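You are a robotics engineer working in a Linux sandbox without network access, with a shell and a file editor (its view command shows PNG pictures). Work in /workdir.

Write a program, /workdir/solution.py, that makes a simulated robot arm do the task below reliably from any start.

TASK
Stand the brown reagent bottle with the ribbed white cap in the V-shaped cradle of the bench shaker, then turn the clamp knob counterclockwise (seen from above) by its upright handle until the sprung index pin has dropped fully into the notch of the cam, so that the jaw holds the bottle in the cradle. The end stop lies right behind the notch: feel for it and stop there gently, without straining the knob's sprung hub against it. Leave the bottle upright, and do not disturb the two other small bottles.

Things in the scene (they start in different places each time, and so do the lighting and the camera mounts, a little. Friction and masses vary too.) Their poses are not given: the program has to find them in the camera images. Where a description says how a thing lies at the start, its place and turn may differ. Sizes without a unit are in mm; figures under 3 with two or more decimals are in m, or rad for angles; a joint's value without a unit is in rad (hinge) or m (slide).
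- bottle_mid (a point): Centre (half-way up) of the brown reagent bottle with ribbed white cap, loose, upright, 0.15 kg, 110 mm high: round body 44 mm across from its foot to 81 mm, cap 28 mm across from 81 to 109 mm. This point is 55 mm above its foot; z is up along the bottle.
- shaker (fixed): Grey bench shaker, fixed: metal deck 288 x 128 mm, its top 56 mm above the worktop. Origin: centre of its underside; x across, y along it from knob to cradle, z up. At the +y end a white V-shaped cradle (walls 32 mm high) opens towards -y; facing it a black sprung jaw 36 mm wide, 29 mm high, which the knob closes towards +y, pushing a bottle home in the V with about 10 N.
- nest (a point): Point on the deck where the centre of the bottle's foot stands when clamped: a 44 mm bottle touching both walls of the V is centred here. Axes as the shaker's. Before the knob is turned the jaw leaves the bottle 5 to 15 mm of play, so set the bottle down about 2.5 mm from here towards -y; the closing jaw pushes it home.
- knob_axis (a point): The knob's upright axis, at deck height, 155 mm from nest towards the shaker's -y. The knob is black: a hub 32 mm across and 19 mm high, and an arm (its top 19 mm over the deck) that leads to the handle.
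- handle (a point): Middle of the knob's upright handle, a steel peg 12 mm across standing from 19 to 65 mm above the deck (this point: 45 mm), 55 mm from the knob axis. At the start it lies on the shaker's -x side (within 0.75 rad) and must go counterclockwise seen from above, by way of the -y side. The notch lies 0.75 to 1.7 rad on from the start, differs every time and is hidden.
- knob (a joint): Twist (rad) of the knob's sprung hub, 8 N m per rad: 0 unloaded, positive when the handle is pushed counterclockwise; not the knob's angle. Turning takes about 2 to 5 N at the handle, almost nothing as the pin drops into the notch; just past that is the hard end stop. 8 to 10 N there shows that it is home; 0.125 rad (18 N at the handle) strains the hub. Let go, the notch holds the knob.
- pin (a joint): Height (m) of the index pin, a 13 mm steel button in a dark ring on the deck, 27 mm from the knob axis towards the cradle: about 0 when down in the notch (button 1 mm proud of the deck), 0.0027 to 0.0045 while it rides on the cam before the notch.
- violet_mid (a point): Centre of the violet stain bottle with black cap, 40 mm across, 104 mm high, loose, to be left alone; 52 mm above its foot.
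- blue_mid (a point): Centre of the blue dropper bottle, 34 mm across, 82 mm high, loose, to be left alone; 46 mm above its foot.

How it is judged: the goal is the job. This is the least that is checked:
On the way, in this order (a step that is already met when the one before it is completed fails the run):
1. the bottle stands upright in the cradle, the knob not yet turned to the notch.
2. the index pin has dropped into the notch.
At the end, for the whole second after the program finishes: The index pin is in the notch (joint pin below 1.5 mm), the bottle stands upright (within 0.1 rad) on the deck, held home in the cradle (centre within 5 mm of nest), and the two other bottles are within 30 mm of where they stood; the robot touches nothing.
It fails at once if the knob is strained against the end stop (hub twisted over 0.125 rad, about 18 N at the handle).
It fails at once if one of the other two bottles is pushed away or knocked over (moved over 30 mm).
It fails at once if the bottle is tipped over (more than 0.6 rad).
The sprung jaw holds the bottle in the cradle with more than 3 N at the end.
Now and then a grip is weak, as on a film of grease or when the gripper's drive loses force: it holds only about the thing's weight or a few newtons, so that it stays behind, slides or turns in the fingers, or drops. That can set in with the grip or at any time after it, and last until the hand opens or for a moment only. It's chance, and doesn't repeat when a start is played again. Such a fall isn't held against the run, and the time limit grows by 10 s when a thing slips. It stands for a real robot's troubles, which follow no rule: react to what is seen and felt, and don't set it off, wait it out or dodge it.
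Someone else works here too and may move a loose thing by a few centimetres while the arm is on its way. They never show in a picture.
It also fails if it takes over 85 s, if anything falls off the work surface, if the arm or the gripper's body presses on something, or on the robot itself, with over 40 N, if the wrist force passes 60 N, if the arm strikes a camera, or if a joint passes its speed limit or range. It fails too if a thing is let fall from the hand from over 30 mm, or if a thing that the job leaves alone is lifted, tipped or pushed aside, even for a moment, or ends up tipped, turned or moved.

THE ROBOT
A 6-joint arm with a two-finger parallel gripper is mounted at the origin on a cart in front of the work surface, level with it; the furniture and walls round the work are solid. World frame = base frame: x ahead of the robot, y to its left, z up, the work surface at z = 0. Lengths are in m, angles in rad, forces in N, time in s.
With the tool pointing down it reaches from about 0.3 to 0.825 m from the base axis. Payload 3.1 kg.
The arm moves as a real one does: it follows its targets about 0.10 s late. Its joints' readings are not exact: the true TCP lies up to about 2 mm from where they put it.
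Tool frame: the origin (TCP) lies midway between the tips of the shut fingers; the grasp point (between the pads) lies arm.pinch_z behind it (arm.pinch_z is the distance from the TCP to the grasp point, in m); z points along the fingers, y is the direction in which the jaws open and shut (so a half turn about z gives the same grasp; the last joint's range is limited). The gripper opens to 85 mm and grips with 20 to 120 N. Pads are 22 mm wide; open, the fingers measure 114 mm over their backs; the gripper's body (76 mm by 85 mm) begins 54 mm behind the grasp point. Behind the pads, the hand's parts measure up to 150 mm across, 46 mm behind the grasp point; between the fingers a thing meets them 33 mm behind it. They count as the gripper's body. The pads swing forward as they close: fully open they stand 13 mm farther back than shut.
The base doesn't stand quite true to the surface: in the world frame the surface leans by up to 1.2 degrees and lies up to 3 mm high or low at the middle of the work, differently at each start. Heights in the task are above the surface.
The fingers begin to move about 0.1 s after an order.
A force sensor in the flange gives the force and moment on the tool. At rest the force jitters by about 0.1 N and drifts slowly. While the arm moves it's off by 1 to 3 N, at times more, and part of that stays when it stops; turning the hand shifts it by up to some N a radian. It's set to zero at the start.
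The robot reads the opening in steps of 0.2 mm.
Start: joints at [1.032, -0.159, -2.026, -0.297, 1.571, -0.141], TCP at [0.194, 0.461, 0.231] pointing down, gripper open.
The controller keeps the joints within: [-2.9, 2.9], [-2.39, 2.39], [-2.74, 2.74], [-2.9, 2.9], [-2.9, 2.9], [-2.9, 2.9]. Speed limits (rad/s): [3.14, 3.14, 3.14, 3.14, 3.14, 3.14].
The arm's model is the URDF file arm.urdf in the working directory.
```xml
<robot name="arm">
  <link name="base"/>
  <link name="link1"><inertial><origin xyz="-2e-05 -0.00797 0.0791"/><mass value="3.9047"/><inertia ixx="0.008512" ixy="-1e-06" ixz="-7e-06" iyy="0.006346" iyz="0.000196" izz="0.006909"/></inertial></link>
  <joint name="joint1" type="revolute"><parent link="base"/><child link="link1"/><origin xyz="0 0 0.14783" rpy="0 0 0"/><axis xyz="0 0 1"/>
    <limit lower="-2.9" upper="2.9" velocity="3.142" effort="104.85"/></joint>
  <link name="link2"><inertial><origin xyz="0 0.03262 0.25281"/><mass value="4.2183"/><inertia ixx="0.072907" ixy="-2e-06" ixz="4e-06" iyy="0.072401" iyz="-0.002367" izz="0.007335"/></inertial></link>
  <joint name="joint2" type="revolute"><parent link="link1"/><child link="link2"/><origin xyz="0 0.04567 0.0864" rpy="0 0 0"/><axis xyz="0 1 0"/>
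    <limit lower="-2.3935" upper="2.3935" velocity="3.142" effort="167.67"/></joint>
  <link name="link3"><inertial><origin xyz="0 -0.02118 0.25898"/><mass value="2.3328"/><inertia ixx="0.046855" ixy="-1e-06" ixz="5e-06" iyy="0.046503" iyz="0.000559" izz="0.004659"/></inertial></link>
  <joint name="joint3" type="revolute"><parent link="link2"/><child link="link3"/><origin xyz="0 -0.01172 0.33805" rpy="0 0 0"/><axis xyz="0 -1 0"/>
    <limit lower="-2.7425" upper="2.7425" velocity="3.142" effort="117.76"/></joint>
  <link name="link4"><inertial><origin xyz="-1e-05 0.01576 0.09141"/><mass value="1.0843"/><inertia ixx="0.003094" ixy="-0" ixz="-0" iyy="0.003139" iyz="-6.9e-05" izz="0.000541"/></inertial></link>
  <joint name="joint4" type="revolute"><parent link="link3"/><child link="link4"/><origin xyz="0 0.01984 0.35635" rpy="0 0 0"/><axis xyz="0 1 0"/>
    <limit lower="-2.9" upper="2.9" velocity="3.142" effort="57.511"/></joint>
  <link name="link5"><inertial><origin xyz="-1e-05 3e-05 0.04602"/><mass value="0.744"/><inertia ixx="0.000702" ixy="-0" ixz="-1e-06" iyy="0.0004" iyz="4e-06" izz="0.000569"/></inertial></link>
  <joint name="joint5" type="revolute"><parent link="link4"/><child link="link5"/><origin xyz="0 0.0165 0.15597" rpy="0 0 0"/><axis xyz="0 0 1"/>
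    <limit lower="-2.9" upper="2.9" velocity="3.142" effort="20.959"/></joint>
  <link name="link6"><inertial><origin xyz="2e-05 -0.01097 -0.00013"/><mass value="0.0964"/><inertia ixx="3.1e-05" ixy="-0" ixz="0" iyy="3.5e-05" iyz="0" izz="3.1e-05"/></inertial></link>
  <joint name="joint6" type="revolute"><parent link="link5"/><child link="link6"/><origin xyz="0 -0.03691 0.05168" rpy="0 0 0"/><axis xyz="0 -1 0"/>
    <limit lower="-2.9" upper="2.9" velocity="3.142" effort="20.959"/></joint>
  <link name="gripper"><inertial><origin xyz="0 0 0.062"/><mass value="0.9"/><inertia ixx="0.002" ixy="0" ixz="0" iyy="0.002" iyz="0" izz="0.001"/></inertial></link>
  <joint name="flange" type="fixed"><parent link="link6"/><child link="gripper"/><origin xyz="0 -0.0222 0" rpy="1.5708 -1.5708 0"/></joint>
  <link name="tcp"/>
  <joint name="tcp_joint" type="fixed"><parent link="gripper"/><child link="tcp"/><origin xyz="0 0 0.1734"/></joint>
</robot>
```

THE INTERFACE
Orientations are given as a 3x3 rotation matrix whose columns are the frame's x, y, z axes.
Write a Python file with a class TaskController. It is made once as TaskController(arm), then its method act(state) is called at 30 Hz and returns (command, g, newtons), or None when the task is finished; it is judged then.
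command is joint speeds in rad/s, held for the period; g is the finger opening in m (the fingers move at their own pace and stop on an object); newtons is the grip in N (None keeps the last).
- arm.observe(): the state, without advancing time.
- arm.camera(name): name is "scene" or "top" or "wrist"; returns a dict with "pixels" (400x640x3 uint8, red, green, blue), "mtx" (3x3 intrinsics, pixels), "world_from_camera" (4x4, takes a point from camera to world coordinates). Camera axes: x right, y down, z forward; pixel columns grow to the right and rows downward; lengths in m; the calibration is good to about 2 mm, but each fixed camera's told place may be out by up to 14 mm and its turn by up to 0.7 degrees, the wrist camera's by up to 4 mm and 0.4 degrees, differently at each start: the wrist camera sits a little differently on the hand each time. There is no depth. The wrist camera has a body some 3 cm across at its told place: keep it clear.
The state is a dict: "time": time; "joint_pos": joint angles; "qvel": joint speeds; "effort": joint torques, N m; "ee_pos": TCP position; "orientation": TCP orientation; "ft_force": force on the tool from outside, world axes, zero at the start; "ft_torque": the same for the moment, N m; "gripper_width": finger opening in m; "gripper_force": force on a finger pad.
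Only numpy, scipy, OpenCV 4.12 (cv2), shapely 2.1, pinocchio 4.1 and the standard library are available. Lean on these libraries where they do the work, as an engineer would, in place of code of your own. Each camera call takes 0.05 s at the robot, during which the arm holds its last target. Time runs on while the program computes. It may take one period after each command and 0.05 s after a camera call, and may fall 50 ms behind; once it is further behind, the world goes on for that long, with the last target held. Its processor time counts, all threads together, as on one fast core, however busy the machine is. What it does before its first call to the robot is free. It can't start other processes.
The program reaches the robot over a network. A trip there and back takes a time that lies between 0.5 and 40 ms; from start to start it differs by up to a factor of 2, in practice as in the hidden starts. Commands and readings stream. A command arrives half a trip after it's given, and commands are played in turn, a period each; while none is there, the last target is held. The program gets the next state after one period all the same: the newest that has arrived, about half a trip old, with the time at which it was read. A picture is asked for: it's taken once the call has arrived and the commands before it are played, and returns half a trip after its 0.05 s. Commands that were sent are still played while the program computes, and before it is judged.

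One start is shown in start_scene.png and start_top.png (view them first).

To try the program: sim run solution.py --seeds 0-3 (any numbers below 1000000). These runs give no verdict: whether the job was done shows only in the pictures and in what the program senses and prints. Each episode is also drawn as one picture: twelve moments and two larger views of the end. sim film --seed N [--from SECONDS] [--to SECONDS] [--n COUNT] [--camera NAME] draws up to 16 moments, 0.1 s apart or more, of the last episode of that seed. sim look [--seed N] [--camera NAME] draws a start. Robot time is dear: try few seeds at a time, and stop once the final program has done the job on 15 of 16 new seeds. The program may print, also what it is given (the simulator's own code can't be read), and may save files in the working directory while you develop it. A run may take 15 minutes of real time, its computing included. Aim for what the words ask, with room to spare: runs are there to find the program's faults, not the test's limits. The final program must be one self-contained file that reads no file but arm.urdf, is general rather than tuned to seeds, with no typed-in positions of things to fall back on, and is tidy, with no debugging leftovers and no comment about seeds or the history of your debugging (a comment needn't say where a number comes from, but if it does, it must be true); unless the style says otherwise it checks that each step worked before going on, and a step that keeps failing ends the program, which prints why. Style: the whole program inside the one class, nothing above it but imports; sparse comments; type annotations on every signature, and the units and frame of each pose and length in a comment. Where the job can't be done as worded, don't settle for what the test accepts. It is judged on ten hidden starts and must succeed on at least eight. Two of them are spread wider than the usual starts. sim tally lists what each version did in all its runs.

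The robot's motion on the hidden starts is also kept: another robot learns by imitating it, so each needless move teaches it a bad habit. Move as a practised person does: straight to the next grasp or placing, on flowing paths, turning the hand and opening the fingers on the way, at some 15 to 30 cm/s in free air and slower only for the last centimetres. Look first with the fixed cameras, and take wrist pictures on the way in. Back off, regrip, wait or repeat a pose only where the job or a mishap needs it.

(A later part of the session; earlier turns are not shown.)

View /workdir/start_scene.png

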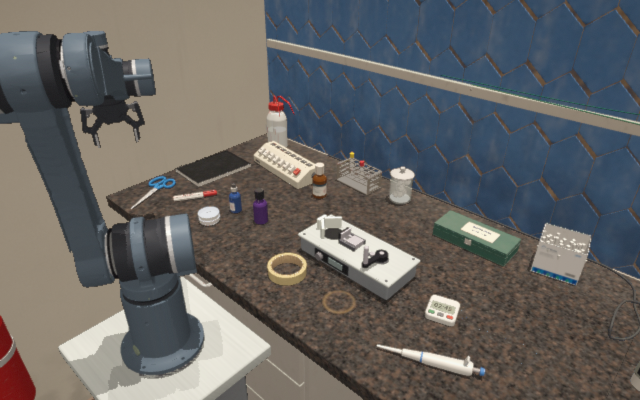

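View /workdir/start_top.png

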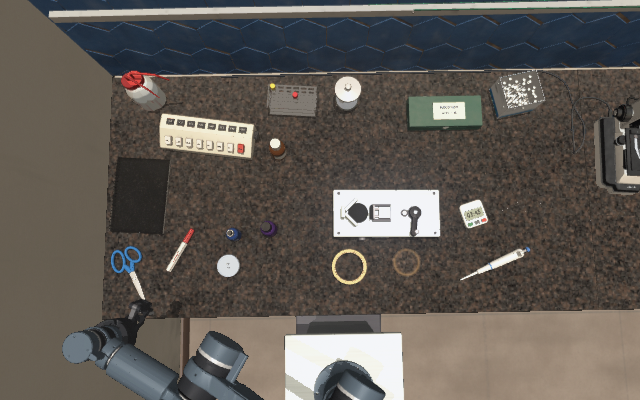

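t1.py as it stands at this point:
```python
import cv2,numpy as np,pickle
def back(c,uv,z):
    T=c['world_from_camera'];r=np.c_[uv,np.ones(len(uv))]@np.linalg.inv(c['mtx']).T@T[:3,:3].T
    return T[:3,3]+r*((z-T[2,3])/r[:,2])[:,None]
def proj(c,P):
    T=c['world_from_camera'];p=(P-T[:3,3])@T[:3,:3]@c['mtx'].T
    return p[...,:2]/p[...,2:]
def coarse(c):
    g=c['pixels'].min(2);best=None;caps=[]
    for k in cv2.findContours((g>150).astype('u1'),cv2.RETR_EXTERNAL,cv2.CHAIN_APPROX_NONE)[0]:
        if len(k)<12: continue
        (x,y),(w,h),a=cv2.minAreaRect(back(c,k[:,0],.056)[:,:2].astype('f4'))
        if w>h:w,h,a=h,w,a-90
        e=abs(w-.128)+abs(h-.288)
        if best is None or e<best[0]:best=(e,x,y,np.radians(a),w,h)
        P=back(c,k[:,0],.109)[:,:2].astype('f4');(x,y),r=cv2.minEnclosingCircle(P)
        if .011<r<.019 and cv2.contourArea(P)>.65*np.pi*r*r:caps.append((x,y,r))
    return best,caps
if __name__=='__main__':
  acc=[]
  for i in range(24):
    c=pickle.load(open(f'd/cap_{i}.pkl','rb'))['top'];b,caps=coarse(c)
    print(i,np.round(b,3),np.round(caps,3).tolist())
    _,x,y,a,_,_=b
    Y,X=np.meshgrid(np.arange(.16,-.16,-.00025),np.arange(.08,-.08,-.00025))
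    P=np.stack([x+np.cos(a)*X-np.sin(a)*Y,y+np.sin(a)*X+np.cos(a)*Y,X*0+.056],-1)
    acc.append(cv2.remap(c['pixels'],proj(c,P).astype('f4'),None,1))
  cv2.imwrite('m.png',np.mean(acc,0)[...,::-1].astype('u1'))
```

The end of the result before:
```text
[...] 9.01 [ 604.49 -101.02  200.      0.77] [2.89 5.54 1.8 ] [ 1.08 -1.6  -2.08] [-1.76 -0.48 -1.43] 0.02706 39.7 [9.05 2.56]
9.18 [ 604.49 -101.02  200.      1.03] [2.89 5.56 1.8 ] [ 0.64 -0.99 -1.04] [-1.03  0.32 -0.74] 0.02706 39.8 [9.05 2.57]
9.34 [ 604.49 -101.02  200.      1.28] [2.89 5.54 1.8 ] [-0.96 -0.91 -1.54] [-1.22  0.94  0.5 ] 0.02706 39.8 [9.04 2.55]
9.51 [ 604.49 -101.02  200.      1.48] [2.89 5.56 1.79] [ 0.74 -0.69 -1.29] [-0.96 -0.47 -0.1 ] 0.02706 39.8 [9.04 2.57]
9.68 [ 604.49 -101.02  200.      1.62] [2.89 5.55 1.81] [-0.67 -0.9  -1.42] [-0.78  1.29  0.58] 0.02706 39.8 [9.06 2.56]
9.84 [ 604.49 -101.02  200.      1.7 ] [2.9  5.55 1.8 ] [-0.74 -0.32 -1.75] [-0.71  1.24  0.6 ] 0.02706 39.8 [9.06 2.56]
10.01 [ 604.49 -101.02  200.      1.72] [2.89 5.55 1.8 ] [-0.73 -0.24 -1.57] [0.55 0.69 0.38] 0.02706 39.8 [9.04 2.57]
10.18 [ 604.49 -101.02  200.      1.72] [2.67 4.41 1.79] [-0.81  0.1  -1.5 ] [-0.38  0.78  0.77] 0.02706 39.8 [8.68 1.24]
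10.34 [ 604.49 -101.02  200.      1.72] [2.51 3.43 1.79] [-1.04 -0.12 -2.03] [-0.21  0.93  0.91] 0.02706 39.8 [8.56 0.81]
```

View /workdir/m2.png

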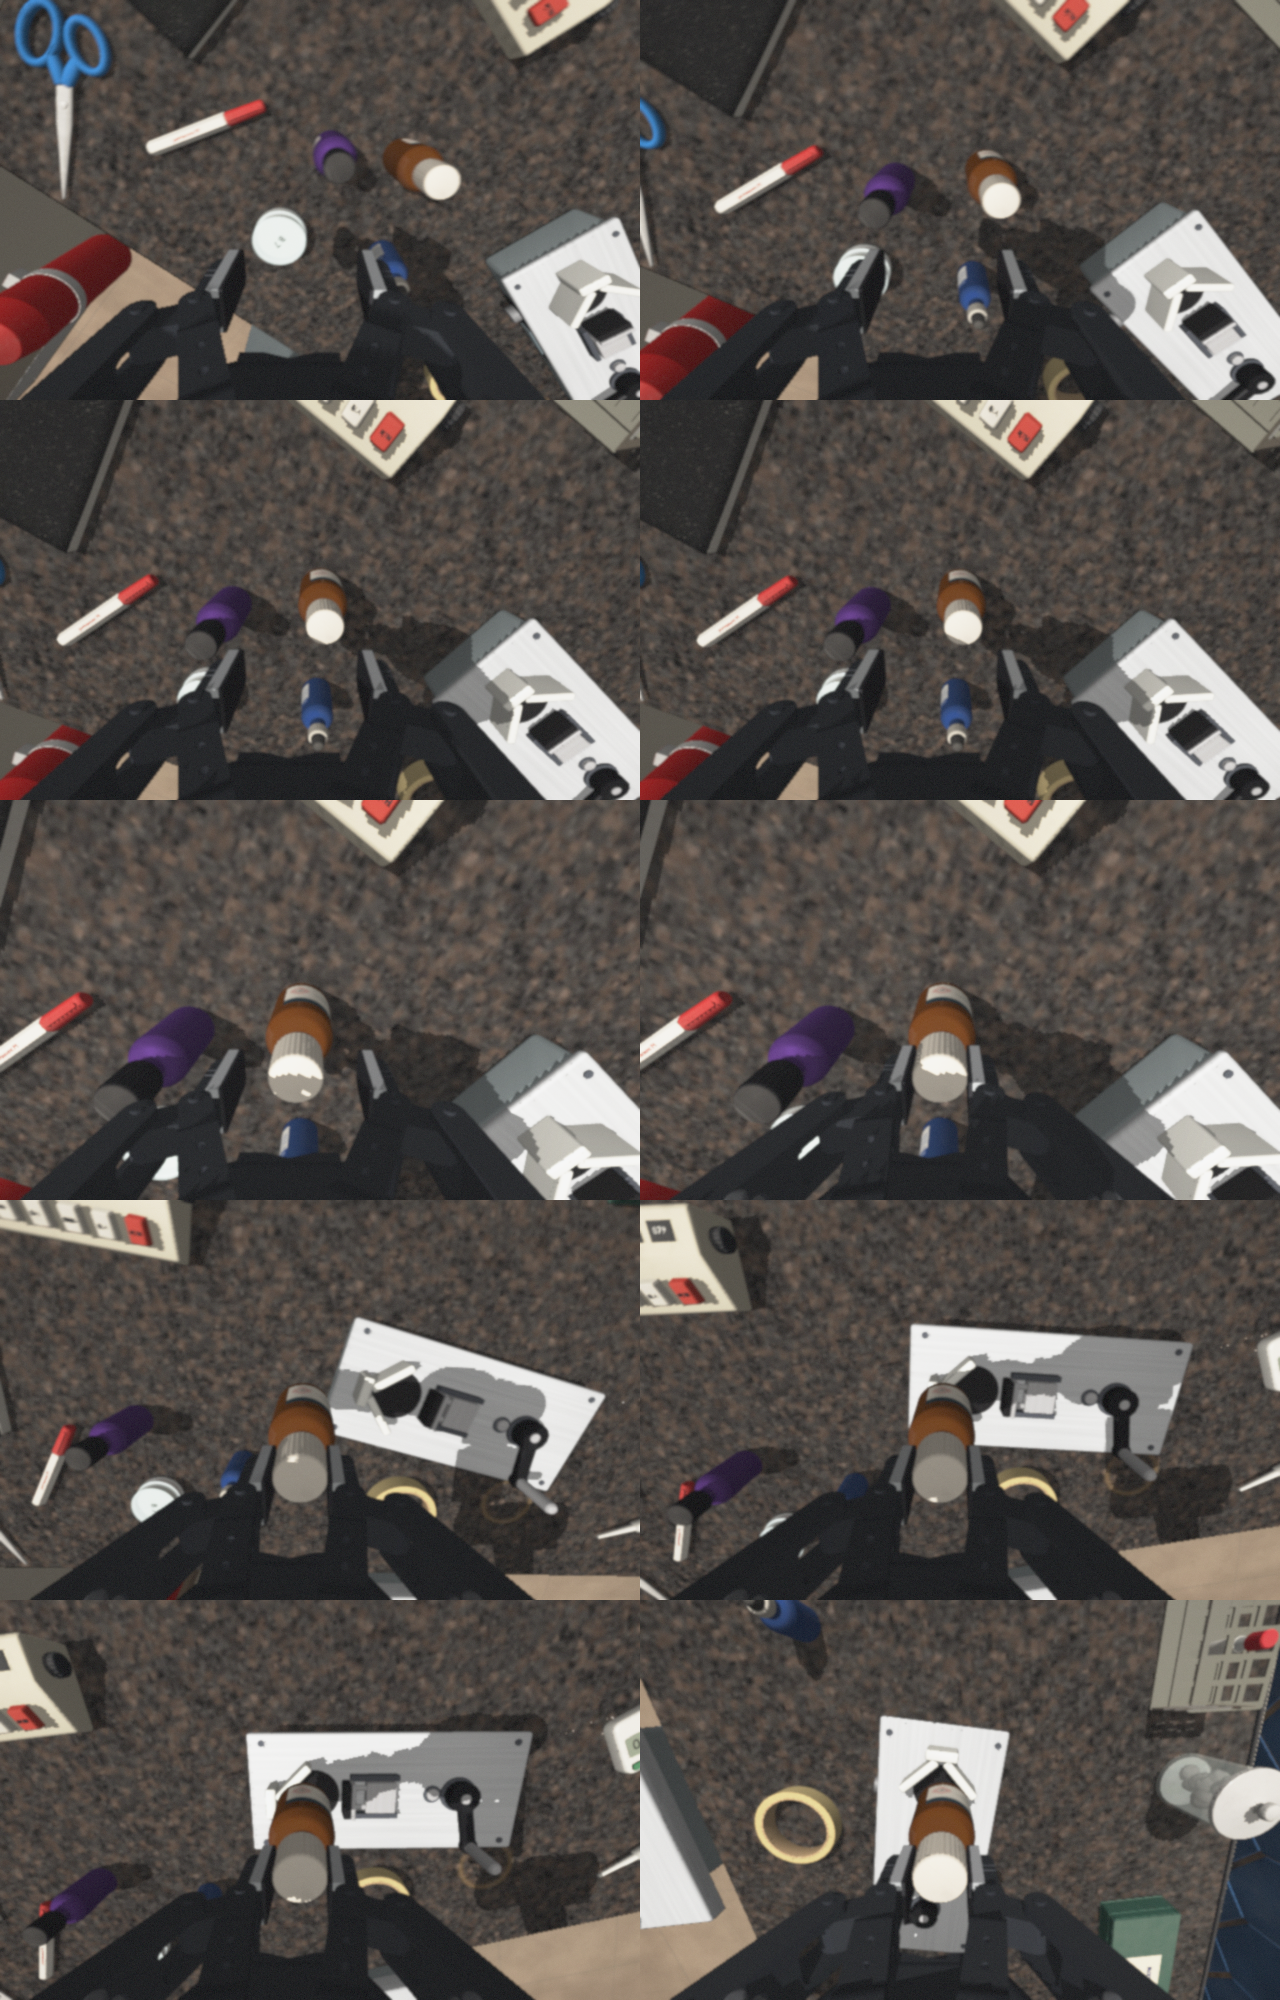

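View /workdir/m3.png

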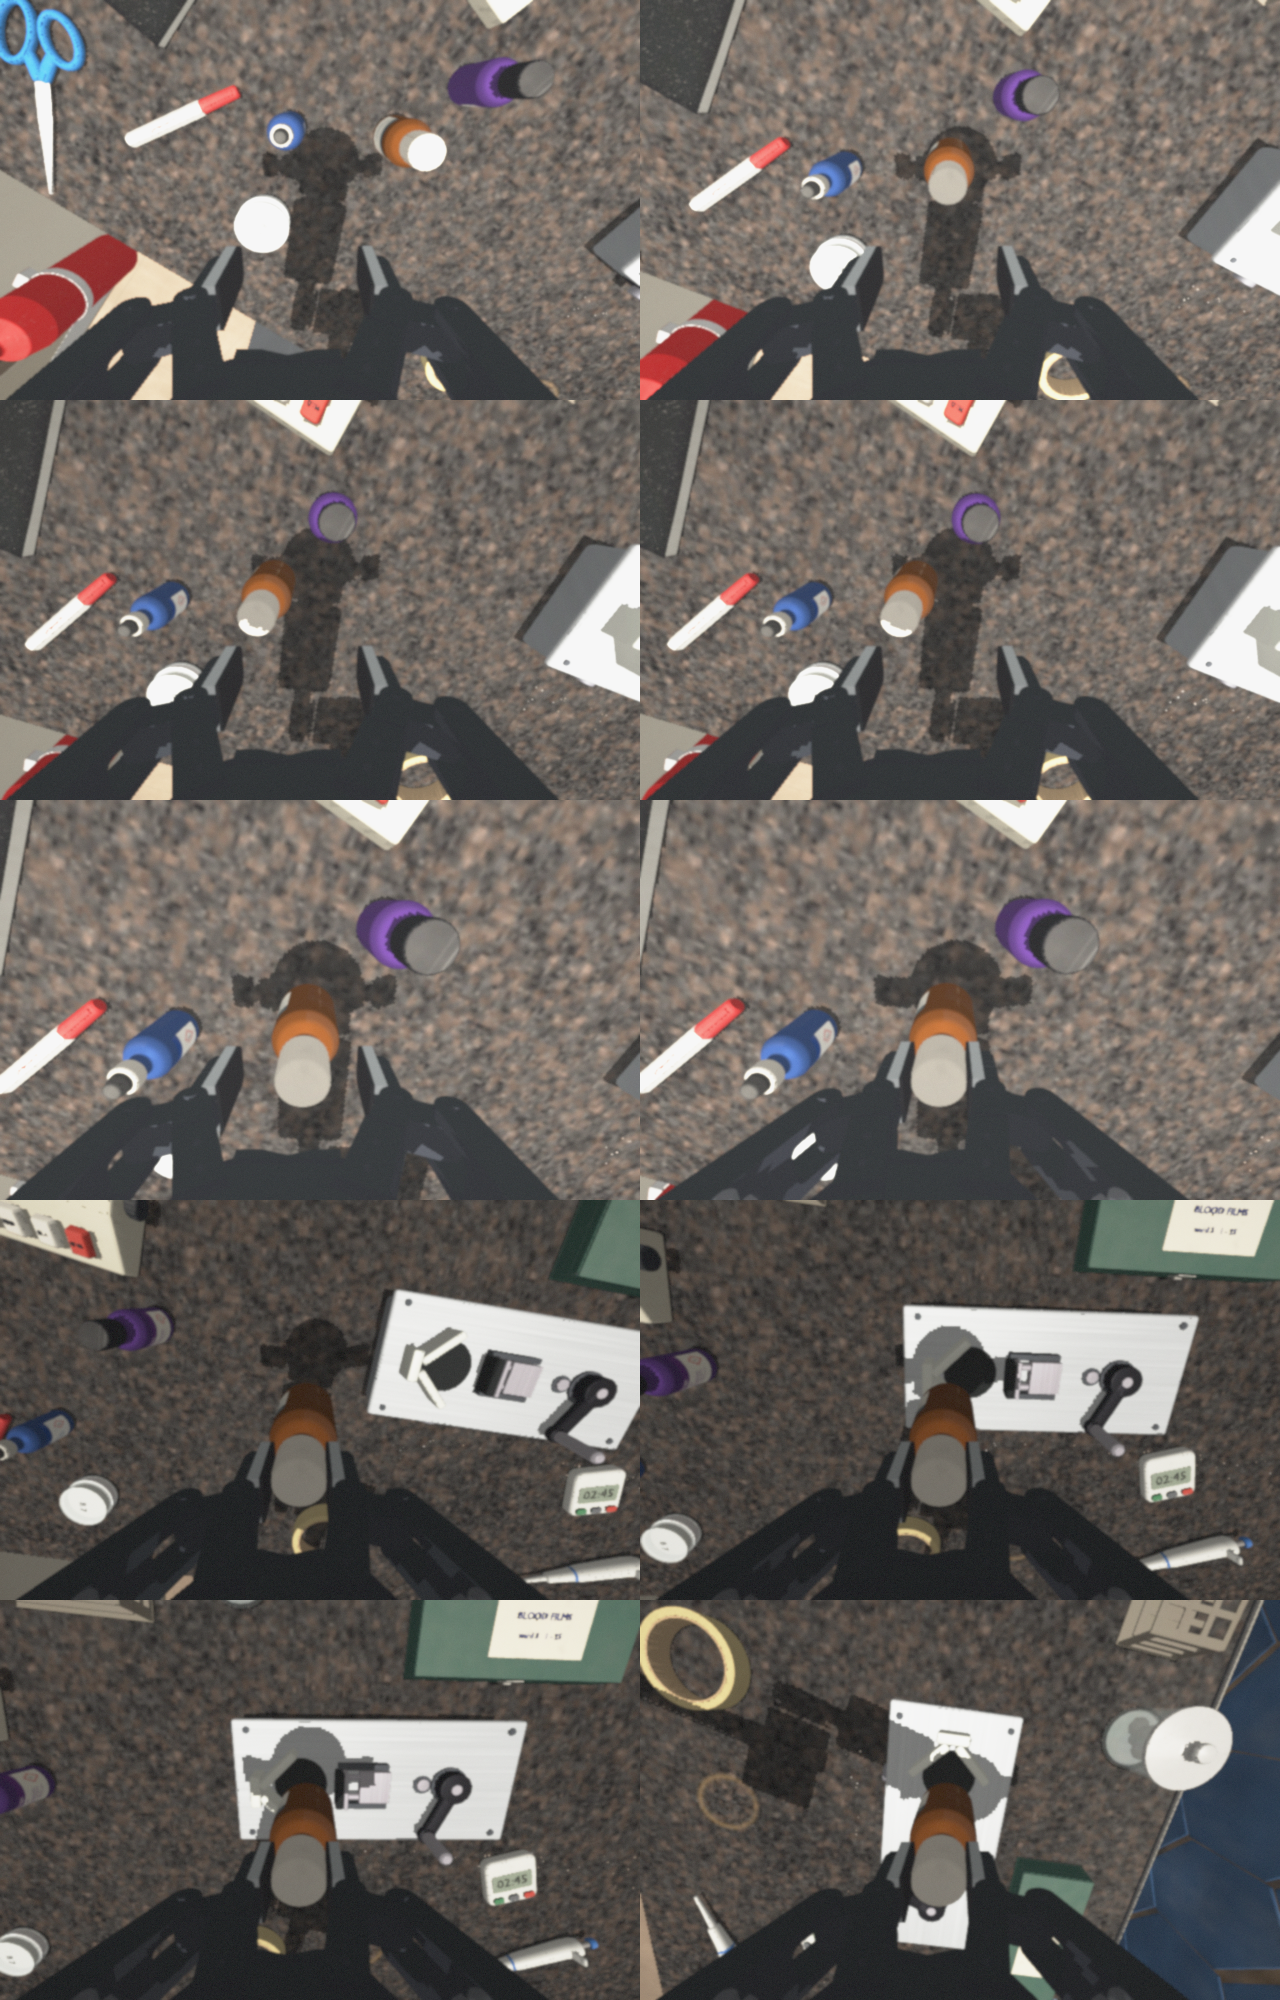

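```bash
cd /workdir; cat > pl.py <<'E'
import cv2,numpy as np
COL=[(0,0,220),(0,150,0),(220,0,0),(0,140,220),(180,0,180),(0,0,0)]
def plot(t,Y,title,W=1400,H=220,lim=None):
    Y=np.array(Y,float).reshape(len(t),-1);t=np.array(t);im=np.full((H,W,3),255,'u1')
    lo,hi=lim or (np.nanmin(Y),np.nanmax(Y)+1e-9)
    X=lambda t:50+(t-t0)/(t1-t0)*(W-60);V=lambda y:H-15-(y-lo)/(hi-lo)*(H-30);t0,t1=t.min(),t.max()
    def ticks(a,b,n):
        s=10**np.floor(np.log10((b-a)/n));s*=min(k for k in(1,2,5,10) if (b-a)/(s*k)<=n);return np.arange(np.ceil(a/s)*s,b,s)
    for y in ticks(lo,hi,9): cv2.line(im,(50,int(V(y))),(W,int(V(y))),(220,)*3);cv2.putText(im,'%.4g'%round(y,6),(0,int(V(y))),0,.4,0)
    for x in ticks(t0,t1,25): cv2.line(im,(int(X(x)),0),(int(X(x)),H),(220,)*3);cv2.putText(im,'%.4g'%round(x,6),(int(X(x)),H-2),0,.4,0)
    for k in range(Y.shape[1]): cv2.polylines(im,[np.c_[X(t),V(Y[:,k])].astype('i4')],False,COL[k],1,16)
    cv2.putText(im,title,(60,14),0,.5,0);return im
E
python3 -c "
from pl import *;import pickle
o=[]
for s in (2,3):
  l,p=pickle.load(open(f'd/ex_{s}.pkl','rb'));G=lambda k:np.array([e[k] for e in l]);t=G('time');q=G('joint_pos');qc=G('qc');print(q[0],q[1],q[2])
  qd=np.array([np.interp(t-.16,t,qc[:,j]) for j in range(6)]).T
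  o+=[plot(t,(q-qd)*1e3,'q err mrad',H=350,lim=(-15,15)),plot(t,G('qvel'),'qvel',lim=(-.7,.7))]
  for c in p[1:]:
    e=c['st2'];T=np.eye(4);T[:3,:3]=e['orientation'];T[:3,3]=e['ee_pos'];print(c['st']['time'],e['time'],(np.linalg.inv(T)@c['world_from_camera'])[:3,3].round(4))
cv2.imwrite('m.png',np.vstack(o))"
```

View /workdir/m.png

```text
[ 1.03260832 -0.15313468 -2.02652128 -0.28918766  1.57401737 -0.14099033] [ 1.03258664 -0.15313576 -2.02640885 -0.28918583  1.57401572 -0.14099227] [ 1.03256325 -0.15311562 -2.02695541 -0.29206399  1.57403028 -0.14100576]
1.35 1.4 [ 0.0753 -0.0084 -0.1454]
1.7 1.75 [ 0.0762 -0.0005 -0.1442]
2.15 2.2083 [ 0.0799  0.0073 -0.1425]
2.7083 2.7583 [ 0.0802  0.0084 -0.1425]
3.8583 3.9083 [ 0.0803  0.0084 -0.1427]
4.7083 4.7583 [ 0.0802  0.0084 -0.1425]
6.7583 6.8083 [ 0.08   -0.0044 -0.143 ]
7.2083 7.2583 [ 0.0787  0.0006 -0.1428]
8.0583 8.1083 [ 0.0802  0.0083 -0.1425]
10.5083 10.5583 [ 0.0802  0.0084 -0.1425]
[ 1.02739992 -0.15852298 -2.0264491  -0.28922592  1.56816471 -0.14100044] [ 1.0274017  -0.15857206 -2.02636691 -0.28922361  1.5681571  -0.14101067] [ 1.02730948 -0.15914386 -2.02678683 -0.29006952  1.56813328 -0.14099851]
1.35 1.4 [ 0.0754 -0.011  -0.1453]
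1.7 1.75 [ 0.0762 -0.0007 -0.1442]
2.15 2.2 [ 0.0799  0.0091 -0.1426]
2.7 2.7583 [ 0.0802  0.0085 -0.1425]
3.8583 3.9083 [ 0.0803  0.0083 -0.1428]
4.7083 4.7583 [ 0.0802  0.0084 -0.1425]
6.7583 6.8083 [ 0.0786 -0.0094 -0.1427]
7.2083 7.2583 [ 0.0782 -0.0007 -0.1425]
8.0583 8.1083 [ 0.0801  0.0083 -0.1424]
10.5083 10.5583 [ 0.0802  0.0084 -0.1425]
```

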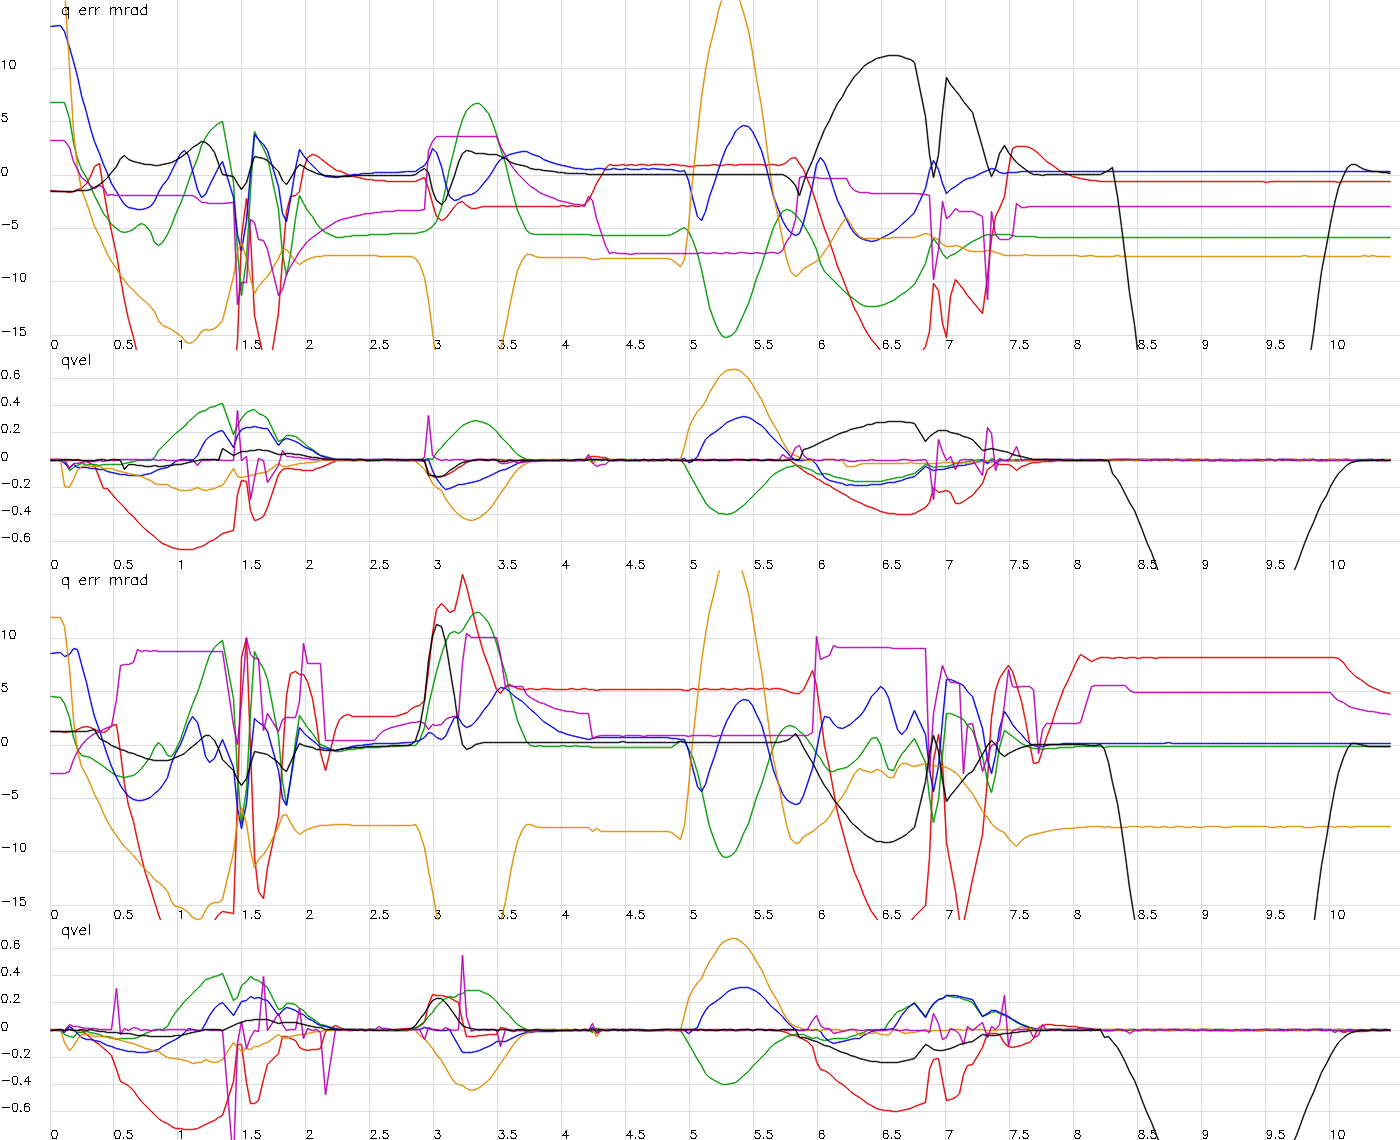

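```bash
cd /workdir; cat > t2.py <<'E'
from t1 import *
from scipy.optimize import least_squares
from scipy.spatial.transform import Rotation as Rot
np.set_printoptions(precision=2,suppress=True,linewidth=200)
def samp(c,img,P):
    uv=proj(c,P).astype('f4');return cv2.remap(img,uv,None,cv2.INTER_CUBIC,borderMode=cv2.BORDER_REPLICATE)
P=[];N=[]
for s in(-1,1):
    for y in np.linspace(-.135,.135,28):P.append([s*.064,y,0]);N.append([s,0,0])
    for x in np.linspace(-.058,.058,16):P.append([x,s*.144,0]);N.append([0,s,0])
P=np.array(P);N=np.array(N,float)
def R(p):return (Rot.from_rotvec([p[4],p[5],0])*Rot.from_rotvec([0,0,p[3]])).as_matrix()
def fit(c,p):
    g=c['pixels'].min(2).astype('f4')
    for r in(.03,.008,.003,.003):
        W=P@R(p).T+p[:3];n=N@R(p).T;o=np.linspace(-r,r,41)
        v=samp(c,g,W[:,None]+n[:,None]*o[:,None]);d=v[:,:-4]-v[:,4:];k=d.argmax(1)
        E=proj(c,W+n*o[k+2,None]);t=proj(c,W+np.cross(n,R(p)[:,2])*1e-3)-proj(c,W);t/=np.linalg.norm(t,axis=1)[:,None];nn=t[:,::-1]*[1,-1]
        s=least_squares(lambda q:((proj(c,P@R(q).T+q[:3])-E)*nn).sum(1),p,loss='cauchy',f_scale=r*100,x_scale=[1,1,1,10,10,10]);p=s.x
    return p,s.fun
if __name__=='__main__':
  out=[]
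  for s in (2,3):
    l,pp=pickle.load(open(f'd/ex_{s}.pkl','rb'));b=coarse(pp[0])[0]
    for i,c in enumerate(pp[7:]):
        p,f=fit(c,np.r_[b[1:3],.056,b[3],0,0]);print(s,p*1e3,np.median(abs(f)))
        if i==2:print(f)
        if i<3:
            Y,X=np.meshgrid(np.arange(.15,-.15+1e-9,-1/3000),np.arange(.08,-.08+1e-9,-1/3000))
            out.append(samp(c,c['pixels'],np.stack([X,Y,X*0],-1)@R(p).T+p[:3])[...,::-1])
  cv2.imwrite('m.png',np.hstack([np.vstack(out[:3]),np.vstack(out[3:])]))
  z=[cv2.resize(pickle.load(open(f'd/ex_{s}.pkl','rb'))[1][i]['pixels'][160:320,250:360,::-1],None,fx=4,fy=4,interpolation=2) for s in(2,3) for i in (6,7,8,9)]
  cv2.imwrite('m2.png',np.vstack([np.hstack(z[:4]),np.hstack(z[4:])]))
E
python3 t2.py
```

View /workdir/m.png

View /workdir/m2.png

```text
2 [ 491.24  -58.82   51.1  -251.25    9.43    0.4 ] 0.2697029483989984
2 [ 491.54  -58.02   51.69 -251.29   15.66   -2.  ] 0.21133608658536385
2 [ 491.77  -57.03   50.59 -248.56    3.05    6.29] 0.2519160156013206
[-0.34 -0.25 -0.05 -1.63 -1.9   0.09  0.18  0.15  0.12  0.2   0.29 -0.58 -0.61 -0.65 -0.56 -0.35 -0.39 -0.18 -0.09  1.8   1.41  0.29 -2.5  -1.45 -0.53  1.61  0.25  1.3  -0.15  0.23  0.22 -0.18  0.21
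  0.34 -0.21  0.33 -0.22  0.18 -0.24  0.31  0.58 -0.42  0.   -0.44  0.02  0.03  0.05 -0.08 -0.22 -0.2  -0.34 -0.47 -0.45 -0.44  0.5   0.21  0.38  0.25  0.26  0.28 -0.01  0.01  0.03 -0.11 -0.09 -0.22
 -0.21 -0.34 -0.33  0.61  0.63  0.5   0.34 -0.08  0.18 -0.38  0.29 -0.28  0.12 -0.17  0.24 -0.2   0.21 -0.09  0.33 -0.13  0.45 -0.16]
2 [ 495.61  -60.04   50.55 -248.9    12.9     6.91] 0.25939485885267566
3 [ 610.66 -165.99   51.9    23.3     6.91  -13.15] 0.2574167160952997
3 [ 610.56 -166.28   52.65   21.93    9.32  -11.56] 0.22750989518723852
3 [ 610.54 -166.41   52.72   23.95   10.74  -14.2 ] 0.1721172015690549
[-0.03 -0.03 -0.04 -0.04 -0.05 -0.05 -0.06 -0.19  0.78  1.02  1.02  0.03  0.03  0.02  0.02  0.01  0.01  0.    0.61  2.21 -2.22 -0.76 -2.24  1.45  2.18 -0.04 -0.05 -0.06  0.1  -0.3   0.09 -0.32  0.2
 -0.21  0.32  0.04  0.45  0.16 -0.13 -0.28  0.28  0.13 -0.18 -0.19 -0.11 -0.12  0.67 -0.13 -0.14  0.01  0.16  0.31  0.14  0.29  0.28  0.27 -0.54 -0.55 -0.4  -0.41 -0.42 -0.27 -0.12 -0.12  0.03 -0.14
  0.17  0.16  0.15 -0.67  0.13  0.45  0.01 -0.4   0.16 -0.39  0.32 -0.1   0.49  0.06 -0.37  0.37 -0.21 -0.51  0.1  -0.19  0.43  0.13]
3 [ 610.13 -166.54   53.1    22.44    1.16  -11.35] 0.28240914256103256
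```

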